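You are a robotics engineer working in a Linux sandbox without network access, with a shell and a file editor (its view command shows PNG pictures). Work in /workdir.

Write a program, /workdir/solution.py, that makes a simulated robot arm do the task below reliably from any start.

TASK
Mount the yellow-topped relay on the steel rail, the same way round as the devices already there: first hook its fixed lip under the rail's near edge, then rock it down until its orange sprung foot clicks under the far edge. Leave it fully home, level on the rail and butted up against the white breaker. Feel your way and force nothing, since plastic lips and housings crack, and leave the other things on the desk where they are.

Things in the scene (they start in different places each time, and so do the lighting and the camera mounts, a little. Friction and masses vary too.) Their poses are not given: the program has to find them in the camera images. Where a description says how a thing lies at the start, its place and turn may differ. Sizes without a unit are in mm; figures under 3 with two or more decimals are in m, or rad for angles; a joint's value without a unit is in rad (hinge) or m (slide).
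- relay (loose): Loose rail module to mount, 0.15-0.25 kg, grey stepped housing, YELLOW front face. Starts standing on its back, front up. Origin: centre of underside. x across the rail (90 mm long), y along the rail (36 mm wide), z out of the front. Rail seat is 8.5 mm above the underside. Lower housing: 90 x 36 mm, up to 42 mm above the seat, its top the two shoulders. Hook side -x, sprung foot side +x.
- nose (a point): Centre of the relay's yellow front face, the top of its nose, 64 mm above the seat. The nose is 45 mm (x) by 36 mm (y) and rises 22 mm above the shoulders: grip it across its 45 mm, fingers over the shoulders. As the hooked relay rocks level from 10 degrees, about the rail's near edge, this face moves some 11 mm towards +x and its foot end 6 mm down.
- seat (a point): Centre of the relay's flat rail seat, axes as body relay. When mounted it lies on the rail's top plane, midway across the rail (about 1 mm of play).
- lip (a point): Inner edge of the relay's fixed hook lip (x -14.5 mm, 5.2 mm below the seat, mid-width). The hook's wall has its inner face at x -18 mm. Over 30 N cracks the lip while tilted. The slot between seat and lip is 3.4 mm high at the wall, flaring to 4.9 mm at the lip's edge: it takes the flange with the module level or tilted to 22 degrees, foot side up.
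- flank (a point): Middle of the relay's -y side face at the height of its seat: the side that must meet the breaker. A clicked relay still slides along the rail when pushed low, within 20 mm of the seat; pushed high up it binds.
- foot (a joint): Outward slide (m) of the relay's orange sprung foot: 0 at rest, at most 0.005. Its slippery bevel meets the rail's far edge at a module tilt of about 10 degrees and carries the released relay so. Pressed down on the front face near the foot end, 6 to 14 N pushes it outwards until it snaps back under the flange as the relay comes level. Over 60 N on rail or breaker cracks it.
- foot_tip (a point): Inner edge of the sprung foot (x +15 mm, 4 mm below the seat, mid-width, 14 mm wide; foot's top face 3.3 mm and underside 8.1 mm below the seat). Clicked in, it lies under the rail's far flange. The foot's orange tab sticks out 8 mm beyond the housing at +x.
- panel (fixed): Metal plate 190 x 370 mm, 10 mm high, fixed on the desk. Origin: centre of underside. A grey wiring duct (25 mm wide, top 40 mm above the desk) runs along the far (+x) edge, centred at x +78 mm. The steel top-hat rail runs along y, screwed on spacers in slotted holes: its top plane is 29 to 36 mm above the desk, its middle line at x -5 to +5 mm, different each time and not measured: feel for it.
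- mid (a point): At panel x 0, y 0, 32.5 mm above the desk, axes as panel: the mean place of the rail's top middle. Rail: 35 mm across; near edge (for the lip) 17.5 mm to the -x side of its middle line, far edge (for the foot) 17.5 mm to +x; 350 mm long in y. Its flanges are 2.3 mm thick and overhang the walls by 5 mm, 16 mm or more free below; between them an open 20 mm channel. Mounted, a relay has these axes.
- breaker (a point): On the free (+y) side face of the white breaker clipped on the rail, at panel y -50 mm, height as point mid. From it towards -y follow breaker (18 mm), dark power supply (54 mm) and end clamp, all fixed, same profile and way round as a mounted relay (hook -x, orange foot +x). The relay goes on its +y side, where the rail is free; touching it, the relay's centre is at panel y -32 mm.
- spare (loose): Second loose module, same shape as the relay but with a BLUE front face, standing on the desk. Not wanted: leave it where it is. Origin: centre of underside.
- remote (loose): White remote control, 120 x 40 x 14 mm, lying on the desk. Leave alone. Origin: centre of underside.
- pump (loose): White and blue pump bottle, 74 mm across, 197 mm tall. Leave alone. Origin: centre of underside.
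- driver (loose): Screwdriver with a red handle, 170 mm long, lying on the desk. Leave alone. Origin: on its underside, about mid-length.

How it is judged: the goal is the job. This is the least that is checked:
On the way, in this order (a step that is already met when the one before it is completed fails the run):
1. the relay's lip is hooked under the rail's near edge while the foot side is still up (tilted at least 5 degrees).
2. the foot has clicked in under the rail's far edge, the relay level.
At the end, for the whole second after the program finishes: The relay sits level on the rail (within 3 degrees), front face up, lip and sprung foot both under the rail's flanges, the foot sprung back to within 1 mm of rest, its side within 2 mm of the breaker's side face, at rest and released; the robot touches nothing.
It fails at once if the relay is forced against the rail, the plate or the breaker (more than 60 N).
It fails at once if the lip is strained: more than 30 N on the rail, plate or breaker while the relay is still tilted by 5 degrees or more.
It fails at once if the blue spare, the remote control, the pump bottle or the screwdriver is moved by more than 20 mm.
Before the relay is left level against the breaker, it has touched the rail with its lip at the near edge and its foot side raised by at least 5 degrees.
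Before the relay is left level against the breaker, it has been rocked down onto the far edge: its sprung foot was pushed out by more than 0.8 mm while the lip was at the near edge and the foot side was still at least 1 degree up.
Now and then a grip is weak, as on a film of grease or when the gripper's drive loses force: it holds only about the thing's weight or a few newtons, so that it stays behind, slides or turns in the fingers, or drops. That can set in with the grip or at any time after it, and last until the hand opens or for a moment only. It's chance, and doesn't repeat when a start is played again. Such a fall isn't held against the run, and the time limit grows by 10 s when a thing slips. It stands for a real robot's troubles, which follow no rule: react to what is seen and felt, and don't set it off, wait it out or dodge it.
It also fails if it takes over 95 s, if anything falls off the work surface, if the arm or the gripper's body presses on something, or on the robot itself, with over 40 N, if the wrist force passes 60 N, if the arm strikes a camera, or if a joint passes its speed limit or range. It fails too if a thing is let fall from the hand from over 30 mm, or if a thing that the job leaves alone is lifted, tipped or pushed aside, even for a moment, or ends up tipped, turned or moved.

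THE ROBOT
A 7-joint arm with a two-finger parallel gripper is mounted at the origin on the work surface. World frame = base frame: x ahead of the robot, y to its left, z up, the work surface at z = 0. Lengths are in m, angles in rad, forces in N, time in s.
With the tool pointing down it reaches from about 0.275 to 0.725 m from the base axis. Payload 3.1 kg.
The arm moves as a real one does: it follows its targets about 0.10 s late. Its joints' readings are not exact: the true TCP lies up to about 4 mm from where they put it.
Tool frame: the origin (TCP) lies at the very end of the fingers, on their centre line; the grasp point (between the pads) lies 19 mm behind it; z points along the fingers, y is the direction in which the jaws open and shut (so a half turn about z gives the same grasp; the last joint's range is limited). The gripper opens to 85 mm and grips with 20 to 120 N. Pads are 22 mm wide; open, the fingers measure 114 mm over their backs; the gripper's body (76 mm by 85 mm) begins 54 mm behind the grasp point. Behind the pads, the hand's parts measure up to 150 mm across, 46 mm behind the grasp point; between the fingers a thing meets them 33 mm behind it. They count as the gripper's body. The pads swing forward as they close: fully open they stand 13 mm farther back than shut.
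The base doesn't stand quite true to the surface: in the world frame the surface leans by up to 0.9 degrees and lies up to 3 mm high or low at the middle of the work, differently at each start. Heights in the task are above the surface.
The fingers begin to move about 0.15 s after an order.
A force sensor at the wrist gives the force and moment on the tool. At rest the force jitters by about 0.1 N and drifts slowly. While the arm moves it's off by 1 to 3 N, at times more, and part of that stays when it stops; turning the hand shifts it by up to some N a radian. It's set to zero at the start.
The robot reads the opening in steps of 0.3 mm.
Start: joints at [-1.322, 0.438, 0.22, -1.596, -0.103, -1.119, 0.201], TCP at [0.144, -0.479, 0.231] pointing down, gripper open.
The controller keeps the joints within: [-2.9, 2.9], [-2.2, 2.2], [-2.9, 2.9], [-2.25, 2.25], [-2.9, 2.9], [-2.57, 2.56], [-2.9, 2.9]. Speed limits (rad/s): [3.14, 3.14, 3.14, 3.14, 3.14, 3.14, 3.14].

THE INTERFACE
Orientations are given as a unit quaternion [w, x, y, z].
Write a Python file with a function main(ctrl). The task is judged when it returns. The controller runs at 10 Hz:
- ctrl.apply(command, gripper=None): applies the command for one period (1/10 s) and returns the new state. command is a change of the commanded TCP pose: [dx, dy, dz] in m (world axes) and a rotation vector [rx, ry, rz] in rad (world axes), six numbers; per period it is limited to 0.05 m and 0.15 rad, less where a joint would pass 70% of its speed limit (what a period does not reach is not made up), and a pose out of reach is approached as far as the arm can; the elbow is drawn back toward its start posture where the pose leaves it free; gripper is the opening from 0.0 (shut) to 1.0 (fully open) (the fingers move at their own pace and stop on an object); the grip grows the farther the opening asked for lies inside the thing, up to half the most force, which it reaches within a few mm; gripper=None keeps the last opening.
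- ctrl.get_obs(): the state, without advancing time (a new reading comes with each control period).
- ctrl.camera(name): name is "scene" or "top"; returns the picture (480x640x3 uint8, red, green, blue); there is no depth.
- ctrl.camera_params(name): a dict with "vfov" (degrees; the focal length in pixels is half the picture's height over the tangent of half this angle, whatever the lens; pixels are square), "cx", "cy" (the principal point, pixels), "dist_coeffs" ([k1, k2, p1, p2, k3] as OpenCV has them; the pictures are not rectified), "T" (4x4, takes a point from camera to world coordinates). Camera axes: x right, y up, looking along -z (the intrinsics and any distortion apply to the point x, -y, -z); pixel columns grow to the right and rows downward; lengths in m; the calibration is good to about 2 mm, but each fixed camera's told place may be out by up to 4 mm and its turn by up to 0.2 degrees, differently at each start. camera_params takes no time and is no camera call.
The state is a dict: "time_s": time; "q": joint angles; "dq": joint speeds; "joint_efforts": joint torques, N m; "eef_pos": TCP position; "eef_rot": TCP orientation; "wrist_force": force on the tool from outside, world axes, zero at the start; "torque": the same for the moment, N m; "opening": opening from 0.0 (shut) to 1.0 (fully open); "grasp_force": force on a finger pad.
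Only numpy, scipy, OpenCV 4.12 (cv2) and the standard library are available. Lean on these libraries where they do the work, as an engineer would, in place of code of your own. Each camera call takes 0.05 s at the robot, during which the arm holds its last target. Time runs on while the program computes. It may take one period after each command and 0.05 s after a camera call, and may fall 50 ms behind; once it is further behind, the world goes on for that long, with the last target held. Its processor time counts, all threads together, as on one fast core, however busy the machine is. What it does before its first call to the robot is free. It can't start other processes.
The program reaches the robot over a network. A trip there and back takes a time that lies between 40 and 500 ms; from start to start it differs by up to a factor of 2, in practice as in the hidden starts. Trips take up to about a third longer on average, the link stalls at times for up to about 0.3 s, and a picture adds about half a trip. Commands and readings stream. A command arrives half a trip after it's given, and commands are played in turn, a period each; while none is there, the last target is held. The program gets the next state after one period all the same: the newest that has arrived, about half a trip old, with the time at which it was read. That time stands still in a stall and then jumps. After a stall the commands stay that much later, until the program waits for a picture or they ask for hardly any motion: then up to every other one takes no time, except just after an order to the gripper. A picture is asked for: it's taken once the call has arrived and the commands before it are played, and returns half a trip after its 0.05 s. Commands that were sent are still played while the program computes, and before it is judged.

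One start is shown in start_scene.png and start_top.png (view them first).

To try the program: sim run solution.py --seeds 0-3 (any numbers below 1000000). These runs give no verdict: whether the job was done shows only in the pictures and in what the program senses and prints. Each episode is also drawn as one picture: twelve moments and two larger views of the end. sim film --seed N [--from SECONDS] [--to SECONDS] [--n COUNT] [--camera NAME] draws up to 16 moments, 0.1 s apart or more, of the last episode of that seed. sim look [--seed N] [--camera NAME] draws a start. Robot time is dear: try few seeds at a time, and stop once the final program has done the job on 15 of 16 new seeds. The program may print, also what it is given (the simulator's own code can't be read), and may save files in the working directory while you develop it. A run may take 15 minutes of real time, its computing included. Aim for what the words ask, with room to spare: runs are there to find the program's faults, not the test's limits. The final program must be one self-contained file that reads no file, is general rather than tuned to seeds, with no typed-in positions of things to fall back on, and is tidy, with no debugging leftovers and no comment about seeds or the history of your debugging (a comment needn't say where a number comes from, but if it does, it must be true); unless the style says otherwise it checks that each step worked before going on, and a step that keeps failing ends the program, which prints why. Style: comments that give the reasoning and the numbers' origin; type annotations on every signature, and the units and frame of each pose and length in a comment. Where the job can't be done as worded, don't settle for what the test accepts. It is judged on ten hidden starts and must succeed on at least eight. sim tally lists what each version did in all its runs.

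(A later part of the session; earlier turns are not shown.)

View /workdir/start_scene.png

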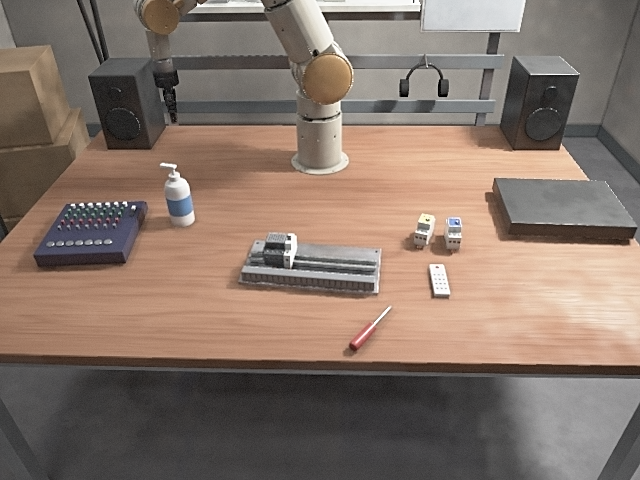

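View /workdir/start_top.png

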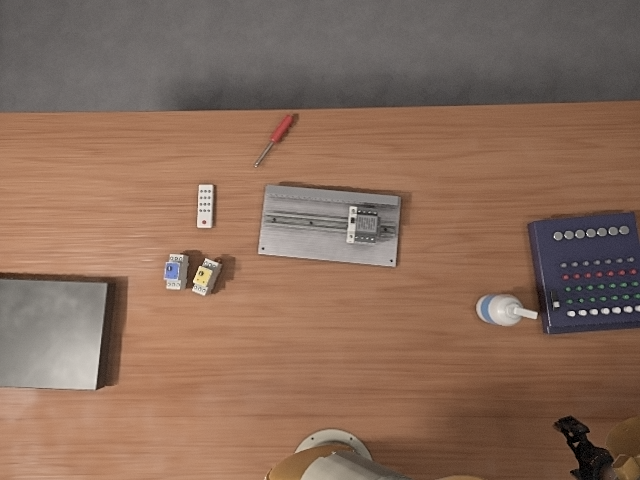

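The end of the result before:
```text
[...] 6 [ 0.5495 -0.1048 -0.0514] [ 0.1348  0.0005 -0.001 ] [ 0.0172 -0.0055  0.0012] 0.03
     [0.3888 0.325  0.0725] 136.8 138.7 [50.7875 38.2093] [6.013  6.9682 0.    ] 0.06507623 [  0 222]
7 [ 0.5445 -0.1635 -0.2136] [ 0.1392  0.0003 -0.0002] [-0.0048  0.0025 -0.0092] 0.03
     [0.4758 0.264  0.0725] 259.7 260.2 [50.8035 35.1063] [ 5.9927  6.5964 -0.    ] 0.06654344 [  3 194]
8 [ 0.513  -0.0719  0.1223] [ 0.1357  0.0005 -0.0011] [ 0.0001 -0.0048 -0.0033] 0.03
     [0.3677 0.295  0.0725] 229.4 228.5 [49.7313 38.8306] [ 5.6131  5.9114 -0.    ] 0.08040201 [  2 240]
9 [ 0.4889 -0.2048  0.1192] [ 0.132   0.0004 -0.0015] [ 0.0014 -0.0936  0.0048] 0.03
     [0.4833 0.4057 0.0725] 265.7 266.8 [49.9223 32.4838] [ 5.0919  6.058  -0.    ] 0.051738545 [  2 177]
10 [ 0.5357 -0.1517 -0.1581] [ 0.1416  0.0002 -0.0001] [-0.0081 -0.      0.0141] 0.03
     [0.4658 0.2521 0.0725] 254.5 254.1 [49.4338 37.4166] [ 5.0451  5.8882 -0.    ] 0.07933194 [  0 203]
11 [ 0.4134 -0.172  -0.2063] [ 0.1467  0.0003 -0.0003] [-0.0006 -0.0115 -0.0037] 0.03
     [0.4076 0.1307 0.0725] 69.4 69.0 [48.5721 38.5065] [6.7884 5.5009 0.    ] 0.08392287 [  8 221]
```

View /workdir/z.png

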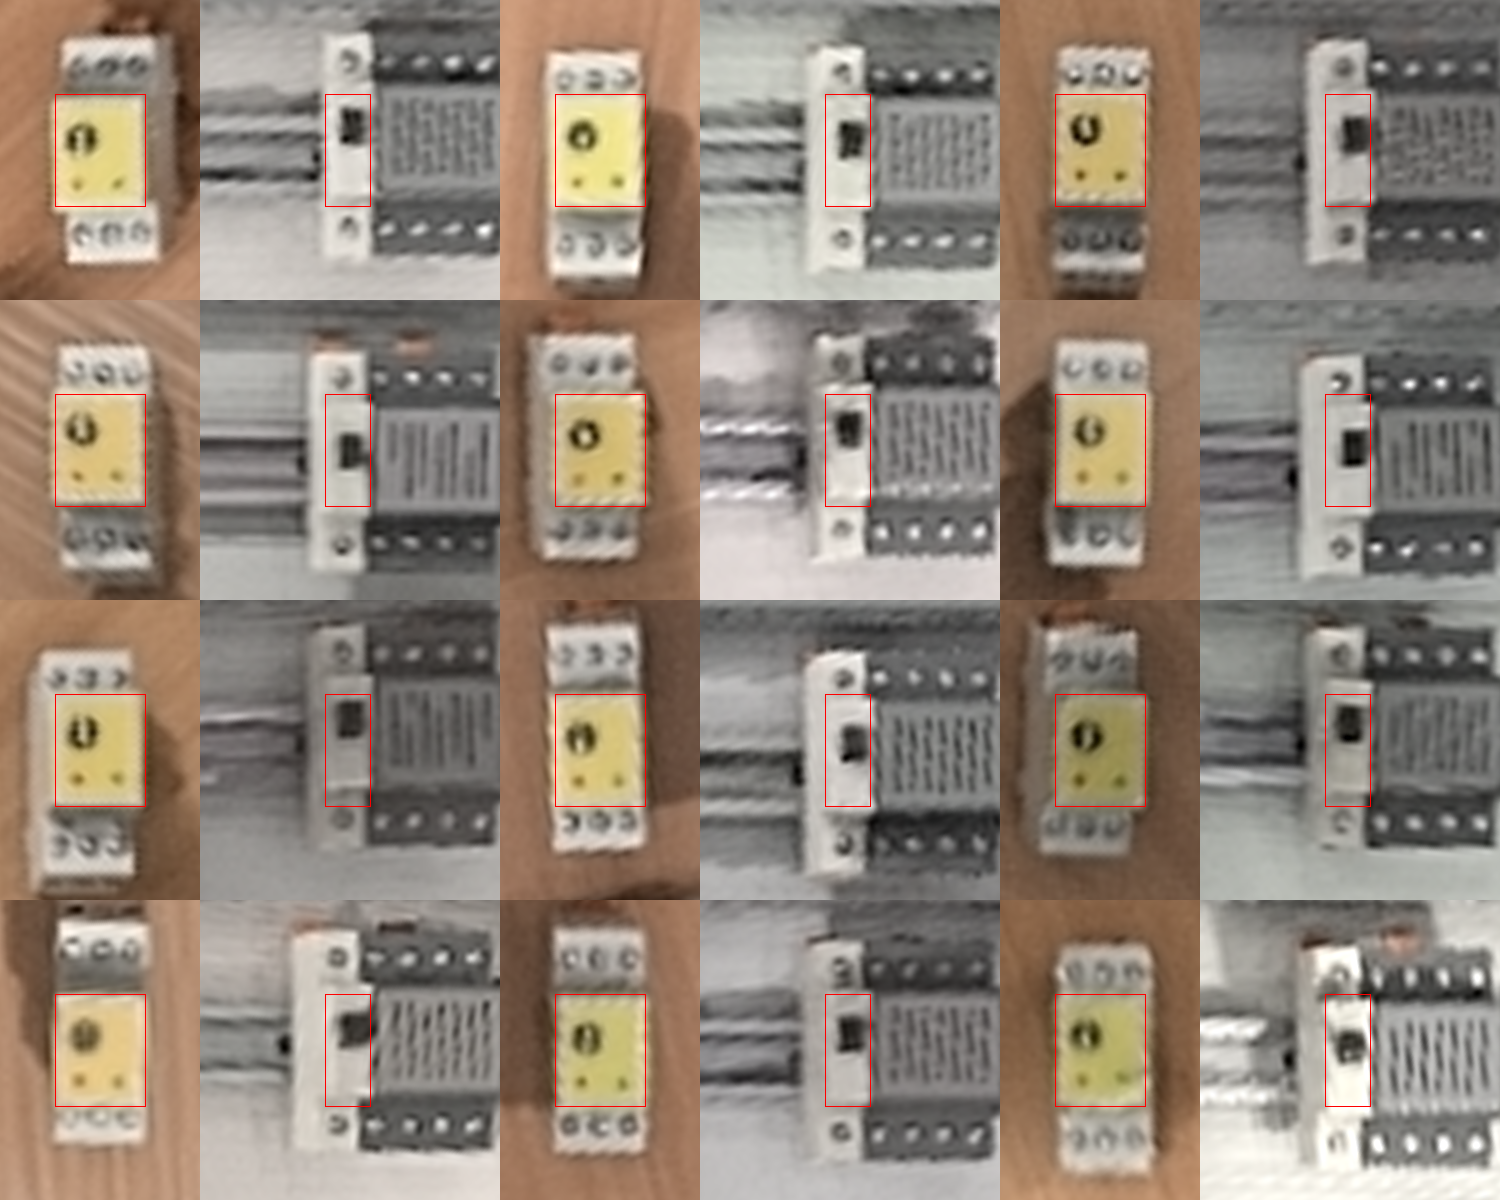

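```bash
cd /workdir; cat > p1_body.py <<'E'
import pickle
LOG=[];PICS=[]
class Arm:
    def __init__(s,ctrl):
        s.ctrl=ctrl;s.obs=ctrl.get_obs();s.pos=np.array(s.obs['eef_pos']);s.rot=Rotation.from_quat(s.obs['eef_rot'],scalar_first=True);s.tag=''
    def step(s,pos=None,rot=None,grip=None):
        pos=s.pos if pos is None else pos;rot=s.rot if rot is None else rot
        s.obs=s.ctrl.apply(np.r_[pos-s.pos,(rot*s.rot.inv()).as_rotvec()],None if grip is None else grip/.085)
        s.pos,s.rot=np.array(pos),rot;LOG.append(dict(s.obs,cp=s.pos,cr=rot.as_quat(scalar_first=True),tag=s.tag))
    def wait(s,n):
        for _ in range(n): s.step()
    def move(s,pos,rot=None,v=.25,w=1.):
        p0,r0=s.pos,s.rot;rv=((r0 if rot is None else rot)*r0.inv()).as_rotvec()
        n=int(np.ceil(15*max(np.linalg.norm(pos-p0)/v,np.linalg.norm(rv)/w,.2)))
        for t in np.arange(1,n+1)/n:
            u=t*t*(3-2*t);s.step(p0+u*(pos-p0),Rotation.from_rotvec(u*rv)*r0)
    def f(s): return np.array(s.obs['wrist_force'])
    def probe(s,d,dist,v,thr,f0=None):
        f0=s.f() if f0 is None else f0
        for _ in range(int(dist/v*10)):
            s.step(s.pos+d*v*.1)
            if -(s.f()-f0)@d>thr or np.linalg.norm(s.f()-f0)>15: return True
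        return False
    def look(s):
        PICS.append({n:s.ctrl.camera(n) for n in('top','scene')}|{'i':len(LOG)})
def hand(R,sg): return R*Rotation.from_matrix(np.array([[0,sg,0],[sg,0,0],[0,0,-1.]]))
def main(ctrl):
    try: run(ctrl)
    finally: pickle.dump((LOG,PICS,{n:ctrl.camera_params(n) for n in('top','scene')}),open('data/log.pkl','wb'))
def run(ctrl):
    a=Arm(ctrl);Z=np.array([0,0,1.])
    top=View(ctrl.camera('top'),ctrl.camera_params('top'));P=find_panel(top)[0];nose,yaw=find_relay(top)[:2]
    az=np.arctan2(nose[1],nose[0]);sg=1 if np.cos(yaw+np.pi/2-az)>0 else -1
    a.tag='up';a.move(a.pos+.06*Z)
    a.tag='go';a.move(np.array([.45,0,.29]),turn(1.28)*a.rot,v=.4)
    a.move(nose+.03*Z,hand(turn(yaw),sg),v=.4);a.step(grip=.066);a.wait(8);a.look()
    a.tag='down';a.move(nose-.012*Z,v=.06);a.wait(8);a.look()
    a.tag='touch';print(a.probe(-Z,.03,.006,5));a.wait(8)
    a.tag='back'
    for i in range(14): a.step(a.pos+.0005*Z)
    a.wait(5)
    a.tag='grip';a.step(grip=.03);a.wait(12)
    a.tag='lift';a.move(a.pos+.09*Z,v=.12);a.wait(8);a.look()
    Rp=turn(P[2]);Rt=Rp*Rotation.from_euler('y',-np.radians(16))
    edge=np.r_[P[:2],.0325]+Rp.apply([-.0175,-.012,0])
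    tcp=edge+Rt.apply([0,0,.040])
    a.tag='carry';a.move(np.r_[tcp[:2],a.pos[2]],hand(Rt,sg));a.move(tcp+.02*Z,v=.08);a.wait(10);a.look()
    f0=a.f()
    a.tag='rail';print(a.probe(-Z,.035,.004,4));a.wait(10);a.look()
    a.tag='back'
    for i in range(15): a.step(a.pos+.0002*Z)
    a.wait(5)
E
cat vis.py p1_body.py > p1.py; sim run p1.py --seeds 0
cat > show.py <<'E'
import pickle,sys,numpy as np
from scipy.spatial.transform import Rotation as R
L=pickle.load(open(sys.argv[1],'rb'))[0]
f=lambda a,w=6,p=1:' '.join(f'{x:{w}.{p}f}' for x in a)
for i,o in enumerate(L):
    if o['tag'] in('go','carry','up') and i%3: continue
    e=(R.from_quat(o['eef_rot'],scalar_first=True)*R.from_quat(o['cr'],scalar_first=True).inv()).as_rotvec(degrees=True)
    print(i,o['tag'],f"{o['time_s']:.2f}",f(o['cp']*1e3),'|',f((o['eef_pos']-o['cp'])*1e3,5),'|',f(e,4),'|',f(o['wrist_force'],5),'|',f(o['torque'],5,2),'|',f([o['opening']*85,o['grasp_force']],4))
E
python3 show.py data/log.pkl | tr -s ' '
```

```text
seed 0: ran (33.35 s)
  peaks (forces smoothed over 0.04 s; joint_speed as a share of its limit): {'wrist_N': 39.16, 'joint_speed': 0.24}
  printed:
    True
    True
seed 0 drawn, picture: /workdir/pics/film_13_0.png
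1 run
0 up 0.37 144.9 -477.4 236.9 | -0.0 -0.2 -9.3 | -0.0 -0.0 -0.0 | -0.4 -0.2 -0.1 | -0.02 0.01 -0.01 | 85.1 0.0
3 up 0.67 144.9 -477.4 287.5 | -1.0 0.5 -53.2 | 0.1 0.2 -0.0 | -0.9 0.6 -1.5 | 0.01 0.05 0.00 | 85.1 0.0
6 go 0.97 160.3 -453.1 287.6 | -14.8 -27.3 1.1 | -0.6 -0.0 -3.6 | -0.6 -0.5 1.0 | -0.03 0.02 0.02 | 85.1 0.0
9 go 1.27 200.6 -390.2 288.0 | -44.6 -66.2 2.8 | -0.2 0.0 -10.3 | -0.6 -0.3 0.0 | -0.01 0.00 -0.00 | 85.1 0.0
12 go 1.57 256.3 -303.1 288.4 | -61.4 -94.0 3.7 | -0.3 -0.1 -14.5 | -0.9 0.0 -0.2 | -0.02 0.03 0.02 | 85.1 0.0
15 go 1.88 318.2 -206.2 288.9 | -68.3 -105.5 4.4 | -0.4 -0.2 -16.1 | -0.3 -0.3 -0.1 | 0.00 0.02 -0.00 | 85.1 0.0
18 go 2.17 377.0 -114.2 289.4 | -65.2 -101.5 4.8 | -0.4 -0.4 -15.3 | -1.9 0.1 -0.2 | 0.01 0.04 0.01 | 85.1 0.0
21 go 2.47 423.4 -41.6 289.8 | -55.0 -82.0 5.0 | -0.2 -0.6 -12.7 | -1.1 0.8 0.1 | 0.05 0.06 0.01 | 85.1 0.0
24 go 2.77 448.2 -2.9 290.0 | -30.0 -44.3 5.4 | -0.1 -0.8 -6.7 | 0.0 0.4 -1.4 | 0.03 0.03 0.00 | 85.1 0.0
27 go 3.08 456.5 15.1 278.1 | -11.2 -20.6 17.2 | -0.1 -0.6 -3.7 | -0.7 0.0 0.4 | -0.02 0.01 0.01 | 85.1 0.0
30 go 3.38 483.6 78.2 228.1 | -28.7 -67.8 56.8 | -0.1 -0.4 -13.2 | -1.8 -1.6 0.1 | -0.05 0.05 0.02 | 85.1 0.0
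33 go 3.67 518.2 158.8 164.4 | -36.2 -89.5 73.3 | -0.0 -0.4 -17.5 | -1.7 -1.2 0.2 | -0.00 0.05 0.01 | 85.1 0.0
36 go 3.98 545.3 221.9 114.4 | -32.0 -73.4 57.1 | -0.1 0.0 -14.0 | -1.2 -0.9 -0.2 | 0.00 0.02 0.01 | 85.1 0.0
39 go 4.28 551.8 237.0 102.5 | -11.3 -22.5 15.6 | -0.0 0.1 -4.0 | -0.2 -0.5 0.3 | 0.04 -0.01 0.02 | 85.1 0.0
42 go 4.57 551.8 237.0 102.5 | -0.8 -2.2 2.7 | 0.0 -0.3 0.1 | -0.3 -1.1 -0.2 | -0.05 -0.01 0.02 | 84.3 0.0
45 go 4.88 551.8 237.0 102.5 | -0.2 -2.0 4.3 | 0.2 -0.4 -0.0 | -1.1 -1.2 -0.2 | -0.02 0.05 0.01 | 66.0 0.0
48 down 5.96 551.8 237.0 101.5 | -0.6 -1.2 4.8 | 0.3 -0.4 -0.0 | -1.1 -0.9 -0.3 | -0.01 0.05 0.00 | 66.0 0.0
49 down 6.06 551.8 237.0 98.8 | -0.6 -1.2 7.5 | 0.3 -0.4 -0.0 | -1.0 -1.0 -0.1 | -0.02 0.06 0.01 | 66.0 0.0
50 down 6.16 551.8 237.0 94.8 | -0.6 -1.2 11.5 | 0.3 -0.4 0.0 | -1.1 -0.7 0.1 | 0.01 0.06 0.02 | 66.0 0.0
51 down 6.26 551.8 237.0 89.9 | -0.4 -1.8 15.3 | 0.3 -0.4 -0.1 | -1.3 -1.2 -0.0 | -0.04 0.06 0.01 | 66.0 0.0
52 down 6.36 551.8 237.0 84.4 | -0.2 -1.9 18.5 | 0.3 -0.4 -0.1 | -1.0 -1.1 -0.0 | -0.03 0.05 0.02 | 66.0 0.0
53 down 6.46 551.8 237.0 78.6 | -0.4 -1.4 20.4 | 0.3 -0.4 -0.0 | -1.1 -1.0 -0.2 | -0.01 0.06 0.02 | 66.0 0.0
54 down 6.56 551.8 237.0 73.1 | -0.6 -1.3 20.9 | 0.3 -0.4 -0.0 | -1.7 -1.6 -0.3 | -0.03 0.05 0.01 | 66.0 0.0
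55 down 6.66 551.8 237.0 68.2 | -0.7 -1.3 20.3 | 0.3 -0.3 -0.0 | -0.4 -0.7 0.0 | -0.02 0.04 0.01 | 66.0 0.0
56 down 6.75 551.8 237.0 64.2 | -0.7 -1.3 19.1 | 0.3 -0.3 -0.0 | -0.9 -0.9 0.3 | -0.02 0.05 0.01 | 66.0 0.0
57 down 6.86 551.8 237.0 61.5 | -0.7 -1.3 15.8 | 0.3 -0.3 -0.0 | -1.0 -1.0 0.2 | -0.00 0.03 -0.00 | 66.0 0.0
58 down 6.96 551.8 237.0 60.5 | -0.8 -1.3 11.8 | 0.3 -0.3 -0.0 | -1.3 -1.1 0.0 | -0.01 0.05 0.03 | 66.0 0.0
59 down 7.05 551.8 237.0 60.5 | -0.8 -1.3 8.0 | 0.3 -0.3 -0.0 | -0.9 -1.3 0.1 | -0.02 0.04 0.01 | 66.0 0.0
60 down 7.16 551.8 237.0 60.5 | -0.8 -1.3 4.9 | 0.3 -0.3 -0.0 | -0.8 -0.5 0.4 | -0.01 0.05 0.03 | 66.0 0.0
61 down 7.25 551.8 237.0 60.5 | -0.7 -1.3 3.8 | 0.3 -0.3 -0.0 | -1.0 -0.8 -0.4 | -0.02 0.04 0.01 | 66.0 0.0
62 down 7.36 551.8 237.0 60.5 | -0.5 -1.3 3.9 | 0.3 -0.4 -0.0 | -0.8 -1.0 -0.1 | -0.02 0.03 0.01 | 66.0 0.0
63 down 7.46 551.8 237.0 60.5 | -0.4 -1.2 4.1 | 0.3 -0.4 -0.0 | -1.1 -0.9 0.1 | -0.03 0.05 0.01 | 66.0 0.0
64 down 7.56 551.8 237.0 60.5 | -0.5 -1.3 4.0 | 0.3 -0.4 -0.0 | -0.7 -1.0 -0.2 | -0.02 0.05 0.01 | 66.0 0.0
65 down 7.66 551.8 237.0 60.5 | -0.5 -1.3 3.9 | 0.3 -0.4 -0.0 | -0.8 -0.7 -0.2 | -0.03 0.05 0.00 | 66.0 0.0
66 down 7.76 551.8 237.0 60.5 | -0.6 -1.3 3.8 | 0.3 -0.4 -0.0 | -0.8 -0.7 -0.2 | -0.02 0.04 0.01 | 66.0 0.0
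67 touch 8.62 551.8 237.0 59.9 | -0.6 -1.3 4.4 | 0.3 -0.4 -0.0 | -0.8 -1.0 -0.1 | -0.02 0.06 0.01 | 66.0 0.0
68 touch 8.73 551.8 237.0 59.3 | -0.6 -1.2 5.0 | 0.3 -0.4 -0.0 | -0.7 -0.8 0.0 | -0.02 0.04 0.01 | 66.0 0.0
69 touch 8.83 551.8 237.0 58.7 | -0.6 -1.3 5.6 | 0.3 -0.4 -0.0 | -0.8 -0.8 -0.1 | -0.01 0.03 0.01 | 66.0 0.0
70 touch 8.93 551.8 237.0 58.1 | -0.5 -1.6 5.8 | 0.3 -0.4 -0.1 | -1.2 -0.9 -0.1 | -0.02 0.03 0.01 | 66.0 0.0
71 touch 9.03 551.8 237.0 57.5 | -0.5 -1.6 5.7 | 0.3 -0.4 -0.1 | -1.0 -1.2 0.3 | -0.04 0.04 0.02 | 66.0 0.0
72 touch 9.13 551.8 237.0 56.9 | -0.6 -1.4 5.6 | 0.3 -0.4 -0.0 | -1.1 -1.0 0.0 | -0.03 0.05 0.02 | 66.0 0.0
73 touch 9.23 551.8 237.0 56.3 | -0.6 -1.3 5.6 | 0.3 -0.4 -0.0 | -1.2 -1.0 -0.1 | -0.02 0.04 0.00 | 66.0 0.0
74 touch 9.33 551.8 237.0 55.7 | -0.6 -1.3 5.6 | 0.3 -0.4 -0.0 | -0.9 -0.8 -0.0 | -0.02 0.05 0.02 | 66.0 0.0
75 touch 9.43 551.8 237.0 55.1 | -0.6 -1.3 5.6 | 0.3 -0.4 -0.0 | -0.9 -1.0 0.1 | -0.01 0.06 0.01 | 66.0 0.0
76 touch 9.53 551.8 237.0 54.5 | -0.6 -1.3 5.6 | 0.3 -0.4 -0.0 | -0.7 -1.1 -0.3 | -0.02 0.05 0.01 | 66.0 0.0
77 touch 9.63 551.8 237.0 53.9 | -0.6 -1.3 5.6 | 0.3 -0.4 -0.0 | -0.8 -1.0 -0.1 | -0.01 0.05 0.01 | 66.0 0.0
78 touch 9.73 551.8 237.0 53.3 | -0.6 -1.3 5.6 | 0.3 -0.4 -0.0 | -1.1 -1.0 -0.2 | -0.02 0.04 0.01 | 66.0 0.0
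79 touch 9.82 551.8 237.0 52.7 | -0.6 -1.3 5.7 | 0.3 -0.4 -0.0 | -0.8 -1.2 -0.1 | -0.02 0.04 0.00 | 66.0 0.0
80 touch 9.93 551.8 237.0 52.1 | -0.6 -1.3 5.6 | 0.3 -0.4 -0.0 | -1.3 -0.9 0.0 | -0.02 0.05 0.02 | 66.0 0.0
81 touch 10.03 551.8 237.0 51.5 | -0.6 -1.3 5.6 | 0.3 -0.4 -0.0 | -1.0 -0.8 -0.2 | -0.02 0.05 0.01 | 66.0 0.0
82 touch 10.13 551.8 237.0 50.9 | -0.6 -1.3 5.6 | 0.3 -0.4 -0.0 | -0.8 -1.0 -0.1 | -0.01 0.04 0.02 | 66.0 0.0
83 touch 10.23 551.8 237.0 50.3 | -0.6 -1.3 5.6 | 0.3 -0.4 -0.0 | -1.1 -0.9 0.1 | -0.02 0.05 0.00 | 66.0 0.0
84 touch 10.33 551.8 237.0 49.7 | -0.6 -1.3 5.6 | 0.3 -0.4 -0.0 | -0.8 -1.0 -0.1 | -0.02 0.04 0.01 | 66.0 0.0
85 touch 10.43 551.8 237.0 49.1 | -0.6 -1.3 5.6 | 0.3 -0.4 -0.0 | -0.9 -1.1 -0.1 | -0.03 0.05 0.00 | 66.0 0.0
86 touch 10.53 551.8 237.0 48.5 | -0.6 -1.3 5.6 | 0.3 -0.4 -0.0 | -0.9 -0.8 -0.0 | -0.02 0.05 0.02 | 66.0 0.0
87 touch 10.62 551.8 237.0 47.9 | -0.6 -1.3 5.7 | 0.3 -0.4 -0.0 | -1.0 -0.9 0.2 | -0.02 0.04 0.01 | 66.0 0.0
88 touch 10.73 551.8 237.0 47.3 | -0.6 -1.3 5.6 | 0.3 -0.4 -0.0 | -1.0 -1.0 -0.2 | -0.02 0.04 0.02 | 66.0 0.0
89 touch 10.83 551.8 237.0 46.7 | -0.6 -1.3 5.6 | 0.3 -0.4 -0.0 | -1.1 -1.0 0.1 | -0.02 0.06 0.02 | 66.0 0.0
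90 touch 10.93 551.8 237.0 46.1 | -0.6 -1.3 5.6 | 0.3 -0.4 -0.0 | -0.9 -1.1 -0.1 | -0.02 0.06 0.00 | 66.0 0.0
91 touch 11.03 551.8 237.0 45.5 | -0.6 -1.3 5.6 | 0.3 -0.4 -0.0 | -1.0 -1.1 0.1 | -0.03 0.06 0.00 | 66.0 0.0
92 touch 11.13 551.8 237.0 44.9 | -0.6 -1.3 5.6 | 0.3 -0.4 -0.0 | -1.0 -1.3 -0.2 | -0.02 0.05 0.02 | 66.0 0.0
93 touch 11.23 551.8 237.0 44.3 | -0.6 -1.3 5.6 | 0.3 -0.4 -0.0 | -1.0 -0.7 -0.1 | -0.01 0.05 0.02 | 66.0 0.0
94 touch 11.33 551.8 237.0 43.7 | -0.6 -1.3 5.6 | 0.3 -0.4 -0.0 | -1.3 -1.0 -0.2 | -0.02 0.06 0.02 | 66.0 0.0
95 touch 11.43 551.8 237.0 43.1 | -0.5 -1.3 5.9 | 0.3 -0.4 -0.0 | -2.3 -1.0 3.7 | 0.07 0.43 0.04 | 66.0 1.8
96 touch 11.53 551.8 237.0 42.5 | -0.5 -1.2 6.4 | 0.2 -0.4 0.0 | -4.6 -1.1 11.7 | 0.25 1.05 0.10 | 66.0 5.8
97 touch 11.63 551.8 237.0 42.5 | -0.4 -1.2 6.4 | 0.2 -0.4 0.0 | -6.4 -1.3 18.2 | 0.38 1.61 0.14 | 66.0 9.0
98 touch 11.73 551.8 237.0 42.5 | -0.4 -1.1 6.3 | 0.2 -0.4 0.0 | -7.7 -1.3 23.8 | 0.50 2.10 0.19 | 66.0 12.0
99 touch 11.83 551.8 237.0 42.5 | -0.3 -1.0 6.2 | 0.2 -0.4 0.1 | -9.5 -1.4 29.0 | 0.60 2.57 0.23 | 66.0 14.6
100 touch 11.93 551.8 237.0 42.5 | -0.3 -1.0 6.2 | 0.2 -0.4 0.1 | -9.4 -1.5 29.2 | 0.58 2.59 0.24 | 66.0 14.7
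101 touch 12.03 551.8 237.0 42.5 | -0.3 -1.0 6.2 | 0.2 -0.4 0.1 | -9.4 -1.6 28.9 | 0.58 2.58 0.22 | 66.0 14.5
102 touch 12.13 551.8 237.0 42.5 | -0.3 -1.0 6.2 | 0.2 -0.4 0.1 | -9.6 -1.5 28.8 | 0.58 2.59 0.24 | 66.0 14.5
103 touch 12.23 551.8 237.0 42.5 | -0.3 -1.0 6.2 | 0.2 -0.4 0.1 | -9.4 -1.3 29.0 | 0.57 2.58 0.24 | 66.0 14.5
104 touch 12.33 551.8 237.0 42.5 | -0.3 -1.0 6.2 | 0.2 -0.4 0.1 | -9.3 -1.4 29.2 | 0.57 2.60 0.23 | 66.0 14.5
105 back 12.43 551.8 237.0 43.0 | -0.3 -1.0 5.7 | 0.2 -0.4 0.1 | -9.6 -1.3 29.0 | 0.57 2.59 0.23 | 66.0 14.6
106 back 12.53 551.8 237.0 43.5 | -0.3 -1.0 5.2 | 0.2 -0.4 0.1 | -9.5 -1.3 29.1 | 0.58 2.59 0.23 | 66.0 14.6
107 back 12.63 551.8 237.0 44.0 | -0.3 -1.0 4.7 | 0.2 -0.4 0.1 | -9.5 -1.5 28.9 | 0.54 2.56 0.24 | 66.0 14.3
108 back 12.73 551.8 237.0 44.5 | -0.3 -1.0 4.3 | 0.3 -0.4 0.1 | -9.2 -1.7 26.3 | 0.44 2.41 0.21 | 66.0 13.2
109 back 12.83 551.8 237.0 45.0 | -0.3 -0.9 3.8 | 0.3 -0.4 0.1 | -8.5 -2.0 24.4 | 0.36 2.26 0.23 | 66.0 12.2
110 back 12.93 551.8 237.0 45.5 | -0.3 -0.9 3.3 | 0.3 -0.4 0.1 | -8.2 -2.1 22.4 | 0.27 2.14 0.22 | 66.0 11.3
111 back 13.03 551.8 237.0 46.0 | -0.2 -0.9 2.8 | 0.3 -0.4 0.0 | -7.6 -2.3 20.5 | 0.19 1.98 0.22 | 66.0 10.2
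112 back 13.13 551.8 237.0 46.5 | -0.2 -0.9 2.4 | 0.3 -0.4 0.0 | -7.3 -2.4 18.8 | 0.10 1.87 0.20 | 66.0 9.3
113 back 13.23 551.8 237.0 47.0 | -0.2 -0.8 1.9 | 0.3 -0.4 0.0 | -6.7 -2.5 16.8 | 0.03 1.71 0.20 | 66.0 8.4
114 back 13.33 551.8 237.0 47.5 | 0.0 -0.7 1.4 | 0.3 -0.4 0.0 | -5.2 -2.4 13.3 | -0.04 1.27 0.14 | 66.0 6.7
115 back 13.43 551.8 237.0 48.0 | 0.1 -0.7 0.9 | 0.4 -0.4 0.0 | -5.2 -2.4 11.9 | -0.10 1.18 0.14 | 66.0 5.8
116 back 13.53 551.8 237.0 48.5 | -0.1 -0.8 0.4 | 0.4 -0.4 -0.0 | -3.7 -2.3 8.7 | -0.13 0.85 0.11 | 66.0 4.5
117 back 13.63 551.8 237.0 49.0 | -0.1 -0.8 -0.0 | 0.4 -0.4 -0.0 | -2.7 -2.3 6.2 | -0.19 0.54 0.08 | 66.0 3.1
118 back 13.73 551.8 237.0 49.5 | -0.2 -0.9 -0.5 | 0.3 -0.4 -0.0 | -1.4 -2.1 3.5 | -0.23 0.23 0.07 | 66.0 1.6
119 back 13.83 551.8 237.0 49.5 | -0.7 -0.9 -0.5 | 0.3 -0.3 -0.0 | -0.9 -1.1 0.5 | -0.02 -0.04 -0.00 | 66.0 0.2
120 back 13.93 551.8 237.0 49.5 | -1.7 -1.1 -0.0 | 0.3 -0.2 -0.0 | -1.5 -0.8 -0.1 | -0.04 0.08 0.01 | 66.0 0.0
121 back 14.03 551.8 237.0 49.5 | -1.1 -1.1 1.9 | 0.3 -0.3 -0.0 | -1.3 -0.6 0.1 | -0.02 0.05 0.01 | 66.0 0.0
122 back 14.13 551.8 237.0 49.5 | -0.5 -1.1 3.1 | 0.3 -0.4 -0.0 | -0.9 -0.8 -0.1 | -0.03 0.04 0.01 | 66.0 0.0
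123 back 14.23 551.8 237.0 49.5 | -0.6 -1.2 3.4 | 0.3 -0.4 -0.0 | -1.1 -1.0 0.0 | -0.01 0.04 0.02 | 66.0 0.0
124 grip 14.33 551.8 237.0 49.5 | -0.6 -1.3 3.5 | 0.3 -0.4 -0.0 | -1.0 -0.8 -0.1 | -0.01 0.04 0.02 | 66.0 0.0
125 grip 14.43 551.8 237.0 49.5 | -0.6 -1.3 3.6 | 0.3 -0.4 -0.0 | -1.0 -1.2 -0.5 | -0.03 0.05 0.02 | 66.0 0.0
126 grip 14.53 551.8 237.0 49.5 | -0.6 -1.3 3.7 | 0.3 -0.4 -0.0 | -0.8 -0.9 0.1 | -0.02 0.04 0.01 | 66.0 0.0
127 grip 14.63 551.8 237.0 49.5 | -0.5 -1.3 3.8 | 0.3 -0.4 -0.0 | -1.1 -1.2 -0.3 | -0.03 0.05 0.01 | 63.7 0.0
128 grip 14.73 551.8 237.0 49.5 | -0.6 -1.0 3.9 | 0.3 -0.4 -0.0 | -1.7 -0.5 0.8 | 0.11 0.18 0.01 | 49.2 0.4
129 grip 14.83 551.8 237.0 49.5 | -0.2 -1.0 4.3 | 0.3 -0.4 -0.0 | -0.9 -0.6 -2.2 | 0.03 -0.03 0.02 | 43.6 62.6
130 grip 14.93 551.8 237.0 49.5 | -0.2 -1.3 4.3 | 0.3 -0.4 -0.0 | -1.0 -0.8 1.9 | 0.06 0.18 0.00 | 43.6 63.0
131 grip 15.03 551.8 237.0 49.5 | -0.2 -1.4 4.3 | 0.3 -0.4 -0.1 | -0.6 -0.5 1.4 | 0.18 0.06 -0.01 | 43.6 63.0
132 grip 15.13 551.8 237.0 49.5 | -0.2 -1.4 4.3 | 0.3 -0.4 -0.1 | -0.4 -0.2 1.0 | 0.18 -0.03 -0.01 | 43.6 63.0
133 grip 15.22 551.8 237.0 49.5 | -0.3 -1.3 4.3 | 0.3 -0.4 -0.0 | -0.3 -0.8 1.2 | 0.06 -0.11 -0.01 | 43.6 62.9
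134 grip 15.33 551.8 237.0 49.5 | -0.4 -1.4 4.3 | 0.3 -0.4 -0.0 | -0.1 -0.9 1.0 | 0.02 -0.11 -0.00 | 43.6 62.9
135 grip 15.43 551.8 237.0 49.5 | -0.5 -1.4 4.3 | 0.3 -0.4 -0.0 | -0.4 -0.9 0.3 | 0.01 -0.09 0.01 | 43.6 62.9
136 grip 15.53 551.8 237.0 49.5 | -0.4 -1.3 4.3 | 0.3 -0.4 -0.0 | -0.8 -1.3 -1.2 | -0.07 -0.01 0.02 | 43.6 62.8
137 lift 15.63 551.8 237.0 51.3 | -0.5 -1.3 2.5 | 0.3 -0.4 -0.0 | -0.6 -1.2 -1.6 | -0.07 -0.01 0.01 | 43.6 62.7
138 lift 15.73 551.8 237.0 56.2 | -0.5 -1.2 -2.4 | 0.3 -0.4 -0.0 | -0.8 -1.0 -2.0 | -0.03 0.03 0.02 | 43.6 62.6
139 lift 15.83 551.8 237.0 63.6 | -0.5 -1.2 -9.8 | 0.3 -0.4 -0.0 | -0.9 -0.8 -2.5 | -0.01 0.04 0.01 | 43.6 62.6
140 lift 15.93 551.8 237.0 72.8 | -1.1 -1.5 -18.9 | 0.2 -0.3 -0.0 | -0.6 -0.6 -2.7 | -0.02 0.04 0.01 | 43.6 62.6
141 lift 16.03 551.8 237.0 83.4 | -2.5 -2.5 -27.2 | 0.1 -0.1 -0.0 | -1.0 -1.2 -3.3 | -0.03 0.09 0.01 | 43.6 62.5
142 lift 16.13 551.8 237.0 94.5 | -1.6 -2.8 -30.2 | 0.0 -0.2 -0.0 | -0.7 -1.2 -3.1 | -0.02 0.02 0.01 | 43.6 62.6
143 lift 16.23 551.8 237.0 105.6 | -1.2 -1.2 -31.1 | 0.1 -0.4 0.1 | -0.8 -1.1 -3.0 | -0.02 0.03 0.01 | 43.6 62.6
144 lift 16.32 551.8 237.0 116.2 | -1.7 1.0 -31.8 | 0.2 -0.4 0.2 | -1.0 -0.5 -2.6 | 0.04 0.10 0.01 | 43.6 62.6
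145 lift 16.43 551.8 237.0 125.4 | -1.3 0.3 -29.0 | 0.2 -0.4 0.2 | -1.7 -2.0 -2.4 | -0.02 0.03 0.02 | 43.6 62.6
146 lift 16.53 551.8 237.0 132.8 | -0.8 -0.7 -25.2 | 0.2 -0.4 0.1 | -1.4 -0.6 -2.1 | -0.03 0.04 0.02 | 43.6 62.6
147 lift 16.63 551.8 237.0 137.7 | -0.5 -1.1 -19.5 | 0.2 -0.4 0.0 | -0.9 -0.8 -2.6 | -0.00 0.05 0.01 | 43.6 62.6
148 lift 16.73 551.8 237.0 139.5 | -0.4 -1.2 -11.8 | 0.3 -0.4 -0.0 | -1.0 -0.3 -2.1 | -0.01 0.06 0.02 | 43.6 62.6
149 lift 16.83 551.8 237.0 139.5 | -0.3 -1.3 -4.0 | 0.3 -0.4 -0.0 | -1.0 -0.7 -2.2 | -0.01 0.05 0.00 | 43.6 62.6
150 lift 16.93 551.8 237.0 139.5 | -0.3 -1.3 1.3 | 0.3 -0.4 -0.0 | -0.7 -1.3 -2.3 | -0.04 0.07 0.02 | 43.6 62.6
151 lift 17.03 551.8 237.0 139.5 | -0.3 -1.3 3.6 | 0.3 -0.4 -0.0 | -1.1 -1.0 -1.9 | -0.00 0.06 0.02 | 43.6 62.6
152 lift 17.13 551.8 237.0 139.5 | -0.7 -1.4 3.6 | 0.3 -0.4 -0.0 | -1.1 -0.8 -2.3 | -0.02 0.07 0.01 | 43.6 62.6
153 lift 17.23 551.8 237.0 139.5 | -0.6 -1.4 3.7 | 0.3 -0.4 -0.0 | -1.0 -1.1 -2.1 | -0.01 0.05 0.02 | 43.6 62.6
154 lift 17.33 551.8 237.0 139.5 | -0.7 -1.3 3.6 | 0.3 -0.3 -0.0 | -1.1 -0.9 -2.7 | -0.02 0.06 0.00 | 43.6 62.6
155 lift 17.43 551.8 237.0 139.5 | -0.7 -1.3 3.7 | 0.3 -0.4 -0.0 | -1.0 -1.1 -2.7 | -0.01 0.05 0.01 | 43.6 62.6
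156 lift 17.52 551.8 237.0 139.5 | -0.7 -1.3 3.6 | 0.3 -0.3 -0.0 | -1.2 -0.9 -2.6 | -0.03 0.06 0.02 | 43.6 62.6
159 carry 18.61 550.7 212.5 139.5 | 0.5 23.4 4.1 | 1.0 0.9 -2.8 | -1.2 -1.1 -2.7 | -0.01 0.06 0.00 | 43.6 62.6
162 carry 18.91 548.1 152.9 139.5 | 1.6 61.3 4.0 | 2.1 3.1 -6.8 | -0.5 -0.8 -2.5 | 0.01 0.07 0.02 | 43.6 62.6
165 carry 19.21 544.9 79.4 139.5 | 2.9 76.8 4.8 | 2.6 3.8 -8.6 | -1.5 -0.7 -1.8 | 0.06 0.16 0.01 | 43.6 62.6
168 carry 19.51 542.0 12.8 139.5 | 2.9 69.9 5.4 | 2.4 3.5 -7.9 | -0.7 -1.7 -2.2 | 0.02 0.28 0.00 | 43.6 62.6
171 carry 19.80 540.3 -25.7 139.5 | 1.7 42.3 5.7 | 1.7 2.1 -4.9 | -1.3 -0.9 -2.8 | 0.02 0.35 -0.00 | 43.6 62.6
174 carry 20.11 540.2 -28.7 134.5 | -0.2 2.4 10.9 | 0.5 -0.0 -0.6 | -0.2 -2.5 -2.6 | -0.01 0.44 -0.01 | 43.6 62.6
177 carry 20.41 540.2 -28.7 115.2 | 1.0 -4.3 27.4 | 0.3 -0.6 -0.1 | -1.1 -0.9 -2.2 | 0.05 0.46 -0.01 | 43.6 62.6
180 carry 20.71 540.2 -28.7 96.0 | -0.3 -1.6 24.0 | 0.4 -0.2 0.2 | -0.6 -1.1 -3.2 | 0.06 0.44 -0.01 | 43.6 62.6
183 carry 21.01 540.2 -28.7 91.0 | -0.7 -1.2 9.2 | 0.4 -0.1 0.1 | -1.0 -1.0 -2.8 | 0.07 0.41 -0.00 | 43.6 62.6
186 carry 21.31 540.2 -28.7 91.0 | -3.3 -1.5 2.5 | 0.4 0.1 0.1 | -1.6 -1.2 -3.1 | 0.04 0.51 -0.01 | 43.6 62.6
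189 carry 21.61 540.2 -28.7 91.0 | -0.3 -1.1 3.9 | 0.4 -0.3 0.1 | -0.9 -1.0 -2.9 | 0.04 0.43 0.01 | 43.6 62.6
192 carry 21.90 540.2 -28.7 91.0 | 0.1 -1.1 4.0 | 0.4 -0.3 0.1 | -0.9 -1.0 -2.5 | 0.05 0.44 -0.00 | 43.6 62.6
193 rail 22.77 540.2 -28.7 90.6 | -0.5 -1.3 4.2 | 0.4 -0.2 0.1 | -0.8 -1.1 -2.5 | 0.07 0.45 0.00 | 43.6 62.6
194 rail 22.88 540.2 -28.7 90.2 | -0.5 -1.3 4.6 | 0.4 -0.2 0.1 | -0.9 -0.9 -2.5 | 0.07 0.42 0.01 | 43.6 62.6
195 rail 22.98 540.2 -28.7 89.8 | -0.6 -1.3 5.0 | 0.4 -0.2 0.1 | -0.5 -0.7 -2.5 | 0.07 0.42 0.01 | 43.6 62.6
196 rail 23.07 540.2 -28.7 89.4 | -0.8 -1.6 5.1 | 0.4 -0.2 0.1 | -1.1 -1.4 -2.3 | 0.04 0.44 0.00 | 43.6 62.6
197 rail 23.18 540.2 -28.7 89.0 | -0.9 -1.6 5.0 | 0.4 -0.1 0.1 | -1.0 -1.1 -2.5 | 0.05 0.43 -0.00 | 43.6 62.6
198 rail 23.27 540.2 -28.7 88.6 | -1.1 -1.5 4.9 | 0.4 -0.1 0.1 | -0.9 -0.9 -2.7 | 0.05 0.44 -0.01 | 43.6 62.6
199 rail 23.38 540.2 -28.7 88.2 | -1.3 -1.5 4.8 | 0.4 -0.1 0.1 | -0.8 -0.9 -2.6 | 0.05 0.43 -0.01 | 43.6 62.6
200 rail 23.47 540.2 -28.7 87.8 | -1.4 -1.6 4.8 | 0.4 -0.0 0.1 | -0.8 -1.3 -2.5 | 0.06 0.43 0.00 | 43.6 62.6
201 rail 23.57 540.2 -28.7 87.4 | -1.6 -1.6 4.7 | 0.4 -0.0 0.1 | -0.6 -1.1 -2.5 | 0.06 0.43 0.01 | 43.6 62.6
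202 rail 23.68 540.2 -28.7 87.0 | -1.2 -1.5 4.8 | 0.4 -0.1 0.1 | -1.1 -1.4 -2.3 | 0.04 0.43 0.01 | 43.6 62.6
203 rail 23.77 540.2 -28.7 86.6 | -1.0 -1.4 4.9 | 0.4 -0.1 0.1 | -0.8 -1.2 -2.4 | 0.05 0.42 0.02 | 43.6 62.6
204 rail 23.87 540.2 -28.7 86.2 | -0.8 -1.4 5.0 | 0.4 -0.1 0.1 | -0.9 -1.1 -2.5 | 0.06 0.43 -0.01 | 43.6 62.6
205 rail 23.98 540.2 -28.7 85.8 | -0.7 -1.4 5.0 | 0.4 -0.2 0.1 | -0.8 -1.4 -2.6 | 0.04 0.44 0.01 | 43.6 62.6
206 rail 24.07 540.2 -28.7 85.4 | -0.7 -1.4 5.0 | 0.4 -0.2 0.1 | -0.5 -1.0 -3.1 | 0.05 0.44 -0.01 | 43.6 62.6
207 rail 24.18 540.2 -28.7 85.0 | -0.6 -1.3 5.0 | 0.4 -0.2 0.1 | -0.8 -1.1 -2.5 | 0.06 0.43 -0.00 | 43.6 62.6
208 rail 24.27 540.2 -28.7 84.6 | -0.6 -1.3 5.0 | 0.4 -0.2 0.1 | -0.7 -1.2 -2.4 | 0.05 0.43 0.01 | 43.6 62.6
209 rail 24.38 540.2 -28.7 84.2 | -0.6 -1.3 5.0 | 0.4 -0.2 0.1 | -0.7 -1.2 -2.5 | 0.04 0.43 0.00 | 43.6 62.6
210 rail 24.48 540.2 -28.7 83.8 | -0.6 -1.3 5.0 | 0.4 -0.2 0.1 | -1.0 -1.3 -2.4 | 0.05 0.43 0.01 | 43.6 62.6
211 rail 24.57 540.2 -28.7 83.4 | -0.6 -1.3 5.0 | 0.4 -0.2 0.1 | -0.7 -1.2 -2.5 | 0.06 0.43 -0.00 | 43.6 62.6
212 rail 24.68 540.2 -28.7 83.0 | -0.6 -1.3 5.0 | 0.4 -0.2 0.1 | -0.6 -1.1 -2.2 | 0.06 0.44 0.00 | 43.6 62.6
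213 rail 24.77 540.2 -28.7 82.6 | -0.6 -1.3 5.0 | 0.4 -0.2 0.1 | -1.1 -1.0 -2.3 | 0.05 0.43 0.01 | 43.6 62.6
214 rail 24.88 540.2 -28.7 82.2 | -0.6 -1.3 5.0 | 0.4 -0.2 0.1 | -0.9 -1.0 -2.5 | 0.05 0.44 0.01 | 43.6 62.6
215 rail 24.98 540.2 -28.7 81.8 | -0.6 -1.3 5.0 | 0.4 -0.2 0.1 | -0.6 -1.3 -2.5 | 0.06 0.45 0.01 | 43.6 62.6
216 rail 25.07 540.2 -28.7 81.4 | -0.6 -1.3 5.1 | 0.4 -0.2 0.1 | -0.6 -1.0 -2.4 | 0.06 0.44 0.00 | 43.6 62.6
217 rail 25.18 540.2 -28.7 81.0 | -0.6 -1.3 5.0 | 0.4 -0.2 0.1 | -0.8 -1.3 -2.5 | 0.04 0.43 -0.00 | 43.6 62.6
218 rail 25.27 540.2 -28.7 80.6 | -0.6 -1.3 5.0 | 0.4 -0.2 0.1 | -0.8 -1.2 -2.3 | 0.06 0.42 0.01 | 43.6 62.6
219 rail 25.38 540.2 -28.7 80.2 | -0.6 -1.3 5.0 | 0.4 -0.2 0.1 | -0.8 -1.2 -2.3 | 0.05 0.42 0.00 | 43.6 62.6
220 rail 25.48 540.2 -28.7 79.8 | -0.6 -1.3 5.0 | 0.4 -0.2 0.1 | -0.6 -1.0 -2.6 | 0.05 0.43 0.01 | 43.6 62.6
221 rail 25.57 540.2 -28.7 79.4 | -0.6 -1.3 5.0 | 0.4 -0.2 0.1 | -0.7 -1.2 -2.4 | 0.05 0.44 0.01 | 43.6 62.6
222 rail 25.68 540.2 -28.7 79.0 | -0.6 -1.3 5.0 | 0.4 -0.2 0.1 | -0.8 -1.2 -2.3 | 0.05 0.43 0.00 | 43.6 62.6
223 rail 25.77 540.2 -28.7 78.6 | -0.6 -1.3 5.0 | 0.4 -0.2 0.1 | -0.7 -1.0 -2.2 | 0.06 0.43 0.01 | 43.6 62.6
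224 rail 25.88 540.2 -28.7 78.2 | -0.6 -1.3 5.0 | 0.4 -0.2 0.1 | -0.9 -1.0 -2.1 | 0.05 0.42 0.00 | 43.6 62.6
225 rail 25.97 540.2 -28.7 77.8 | -0.6 -1.3 5.1 | 0.4 -0.2 0.1 | -0.9 -1.3 -2.0 | 0.04 0.44 0.00 | 43.6 62.6
226 rail 26.07 540.2 -28.7 77.4 | -0.6 -1.3 5.0 | 0.4 -0.2 0.1 | -0.6 -1.3 -2.2 | 0.06 0.44 -0.00 | 43.6 62.6
227 rail 26.17 540.2 -28.7 77.0 | -0.6 -1.3 5.1 | 0.4 -0.2 0.1 | -0.8 -1.2 -2.3 | 0.05 0.44 0.01 | 43.6 62.6
228 rail 26.27 540.2 -28.7 76.6 | -0.6 -1.3 5.1 | 0.4 -0.2 0.1 | -0.8 -1.4 -2.4 | 0.05 0.43 0.01 | 43.6 62.6
229 rail 26.38 540.2 -28.7 76.2 | -0.6 -1.3 5.0 | 0.4 -0.2 0.1 | -0.6 -1.4 -2.3 | 0.04 0.45 -0.01 | 43.6 62.6
230 rail 26.48 540.2 -28.7 75.8 | -0.6 -1.3 5.0 | 0.4 -0.2 0.1 | -1.0 -1.5 -2.5 | 0.04 0.43 0.01 | 43.6 62.6
231 rail 26.57 540.2 -28.7 75.4 | -0.6 -1.3 5.0 | 0.4 -0.2 0.1 | -0.7 -1.4 -2.5 | 0.05 0.44 0.00 | 43.6 62.6
232 rail 26.68 540.2 -28.7 75.0 | -0.6 -1.3 5.0 | 0.4 -0.2 0.1 | -0.8 -1.2 -2.5 | 0.04 0.43 0.02 | 43.6 62.6
233 rail 26.77 540.2 -28.7 74.6 | -0.6 -1.3 5.0 | 0.4 -0.2 0.1 | -0.9 -1.2 -2.7 | 0.04 0.44 -0.00 | 43.6 62.6
234 rail 26.88 540.2 -28.7 74.2 | -0.6 -1.3 5.0 | 0.4 -0.2 0.1 | -0.9 -1.4 -2.4 | 0.05 0.45 -0.00 | 43.6 62.6
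235 rail 26.92 540.2 -28.7 73.8 | -0.6 -1.3 5.3 | 0.4 -0.2 0.1 | -0.8 -1.3 -2.6 | 0.04 0.45 -0.00 | 43.6 62.6
236 rail 26.92 540.2 -28.7 73.4 | -0.6 -1.3 5.7 | 0.4 -0.2 0.1 | -0.8 -1.3 -2.6 | 0.04 0.45 -0.00 | 43.6 62.6
237 rail 27.18 540.2 -28.7 73.0 | -0.6 -1.3 5.0 | 0.4 -0.2 0.1 | -0.7 -1.2 -2.5 | 0.05 0.41 -0.00 | 43.6 62.6
238 rail 27.27 540.2 -28.7 72.6 | -0.6 -1.3 5.3 | 0.4 -0.2 0.1 | -0.6 -1.2 -2.5 | 0.06 0.44 -0.01 | 43.6 62.6
239 rail 27.37 540.2 -28.7 72.2 | -0.5 -1.3 5.7 | 0.4 -0.2 0.1 | -0.5 -1.2 -2.6 | 0.06 0.42 0.01 | 43.6 62.6
240 rail 27.48 540.2 -28.7 71.8 | -0.6 -1.4 5.6 | 0.4 -0.2 0.1 | -1.1 -0.9 -2.5 | 0.06 0.44 -0.01 | 43.6 62.6
241 rail 27.57 540.2 -28.7 71.4 | -0.5 -1.3 5.6 | 0.4 -0.2 0.1 | -0.7 -0.9 -2.4 | 0.05 0.42 0.01 | 43.6 62.6
242 rail 27.67 540.2 -28.7 71.0 | -0.5 -1.3 5.6 | 0.4 -0.2 0.1 | -1.1 -1.1 -2.4 | 0.06 0.43 -0.00 | 43.6 62.6
243 rail 27.77 540.2 -28.7 70.6 | -0.5 -1.4 5.8 | 0.4 -0.2 0.1 | -1.9 -0.5 0.7 | 0.10 0.43 0.02 | 43.6 63.0
244 rail 27.88 540.2 -28.7 70.2 | -0.4 -1.4 6.0 | 0.4 -0.2 0.1 | -4.6 0.1 6.1 | 0.24 0.58 0.06 | 43.6 63.7
245 rail 27.97 540.2 -28.7 70.2 | -0.4 -1.5 5.9 | 0.4 -0.2 0.1 | -7.4 1.2 12.0 | 0.40 0.75 0.11 | 43.6 64.6
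246 rail 28.07 540.2 -28.7 70.2 | -0.4 -1.5 5.8 | 0.4 -0.2 0.1 | -10.1 2.5 19.0 | 0.59 0.96 0.14 | 43.6 65.5
247 rail 28.17 540.2 -28.7 70.2 | -0.4 -1.5 5.7 | 0.4 -0.2 0.1 | -12.5 3.8 24.4 | 0.78 1.16 0.17 | 43.6 66.3
248 rail 28.27 540.2 -28.7 70.2 | -0.4 -1.5 5.6 | 0.4 -0.2 0.1 | -15.6 4.9 30.8 | 0.97 1.39 0.22 | 43.6 67.4
249 rail 28.37 540.2 -28.7 70.2 | -0.4 -1.6 5.6 | 0.4 -0.3 0.1 | -16.8 5.2 33.1 | 1.04 1.45 0.24 | 43.6 67.8
250 rail 28.47 540.2 -28.7 70.2 | -0.4 -1.5 5.6 | 0.4 -0.3 0.1 | -16.5 5.3 32.8 | 1.02 1.50 0.22 | 43.6 67.8
251 rail 28.57 540.2 -28.7 70.2 | -0.4 -1.5 5.6 | 0.4 -0.3 0.1 | -16.4 5.2 33.1 | 1.02 1.55 0.23 | 43.6 67.8
252 rail 28.68 540.2 -28.7 70.2 | -0.4 -1.5 5.6 | 0.4 -0.3 0.1 | -17.1 5.2 33.1 | 1.02 1.62 0.23 | 43.6 67.8
253 rail 28.77 540.2 -28.7 70.2 | -0.4 -1.5 5.6 | 0.4 -0.3 0.1 | -17.5 5.5 33.1 | 1.04 1.66 0.21 | 43.6 67.8
254 rail 28.88 540.2 -28.7 70.2 | -0.4 -1.5 5.6 | 0.4 -0.3 0.1 | -17.6 5.3 33.3 | 1.04 1.70 0.23 | 43.6 67.8
255 back 29.88 540.2 -28.7 70.4 | -0.4 -1.5 5.4 | 0.4 -0.3 0.1 | -18.7 5.4 34.2 | 1.05 1.89 0.22 | 43.6 67.9
256 back 29.98 540.2 -28.7 70.6 | -0.4 -1.5 5.2 | 0.4 -0.3 0.1 | -18.3 5.6 34.4 | 1.06 1.88 0.23 | 43.6 67.9
257 back 30.07 540.2 -28.7 70.8 | -0.4 -1.5 5.0 | 0.4 -0.3 0.1 | -18.5 5.5 34.3 | 1.07 1.88 0.22 | 43.6 67.9
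258 back 30.15 540.2 -28.7 71.0 | -0.4 -1.5 4.8 | 0.4 -0.3 0.1 | -18.7 5.1 34.3 | 1.01 1.87 0.19 | 43.6 67.9
259 back 30.15 540.2 -28.7 71.2 | -0.4 -1.5 4.6 | 0.4 -0.3 0.1 | -18.7 5.1 34.3 | 1.01 1.87 0.19 | 43.6 67.9
260 back 30.38 540.2 -28.7 71.4 | -0.1 -1.8 4.5 | 0.4 -0.3 0.1 | -16.6 4.7 29.1 | 0.95 1.78 0.19 | 43.6 67.4
261 back 30.48 540.2 -28.7 71.6 | -0.0 -1.8 4.4 | 0.4 -0.3 0.1 | -16.0 4.4 28.7 | 0.86 1.70 0.15 | 43.6 67.2
262 back 30.58 540.2 -28.7 71.8 | 0.0 -1.8 4.2 | 0.4 -0.3 0.1 | -15.6 3.6 27.4 | 0.75 1.64 0.15 | 43.6 67.0
263 back 30.68 540.2 -28.7 72.0 | 0.1 -1.8 4.0 | 0.4 -0.4 0.1 | -14.8 2.7 25.4 | 0.58 1.64 0.10 | 43.6 66.6
264 back 30.78 540.2 -28.7 72.2 | 0.1 -1.8 3.8 | 0.4 -0.4 0.1 | -14.2 2.6 24.1 | 0.49 1.65 0.06 | 43.6 66.3
265 back 30.88 540.2 -28.7 72.4 | 0.1 -1.8 3.6 | 0.4 -0.4 0.1 | -13.9 2.0 22.7 | 0.43 1.66 0.06 | 43.6 66.1
266 back 30.98 540.2 -28.7 72.6 | 0.2 -1.8 3.5 | 0.4 -0.4 0.1 | -13.6 1.4 21.3 | 0.37 1.62 0.03 | 43.6 65.9
267 back 31.08 540.2 -28.7 72.8 | 0.2 -1.8 3.3 | 0.4 -0.4 0.1 | -12.2 1.2 19.4 | 0.29 1.47 0.01 | 43.6 65.6
268 back 31.18 540.2 -28.7 73.0 | 0.2 -1.8 3.1 | 0.4 -0.4 0.1 | -11.5 1.0 18.0 | 0.26 1.40 -0.00 | 43.6 65.4
269 back 31.28 540.2 -28.7 73.2 | 0.2 -1.8 3.0 | 0.4 -0.4 0.1 | -10.0 0.6 15.5 | 0.19 1.24 -0.01 | 43.6 65.1
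270 back 31.38 540.2 -28.7 73.2 | 0.2 -1.8 3.0 | 0.4 -0.3 0.1 | -9.2 0.4 14.1 | 0.14 1.15 -0.00 | 43.6 65.0
271 back 31.48 540.2 -28.7 73.2 | 0.2 -1.8 3.0 | 0.4 -0.3 0.1 | -8.5 0.1 13.0 | 0.11 1.08 -0.02 | 43.6 64.8
272 back 31.58 540.2 -28.7 73.2 | 0.2 -1.7 3.0 | 0.4 -0.3 0.1 | -7.9 -0.1 11.7 | 0.07 1.00 -0.02 | 43.6 64.7
273 back 31.68 540.2 -28.7 73.2 | 0.2 -1.7 3.0 | 0.4 -0.3 0.1 | -7.6 -0.3 11.1 | 0.04 0.98 -0.03 | 43.6 64.6
274 back 31.78 540.2 -28.7 73.2 | 0.2 -1.7 3.0 | 0.4 -0.3 0.1 | -7.2 -0.4 10.1 | 0.02 0.96 -0.03 | 43.6 64.5
```

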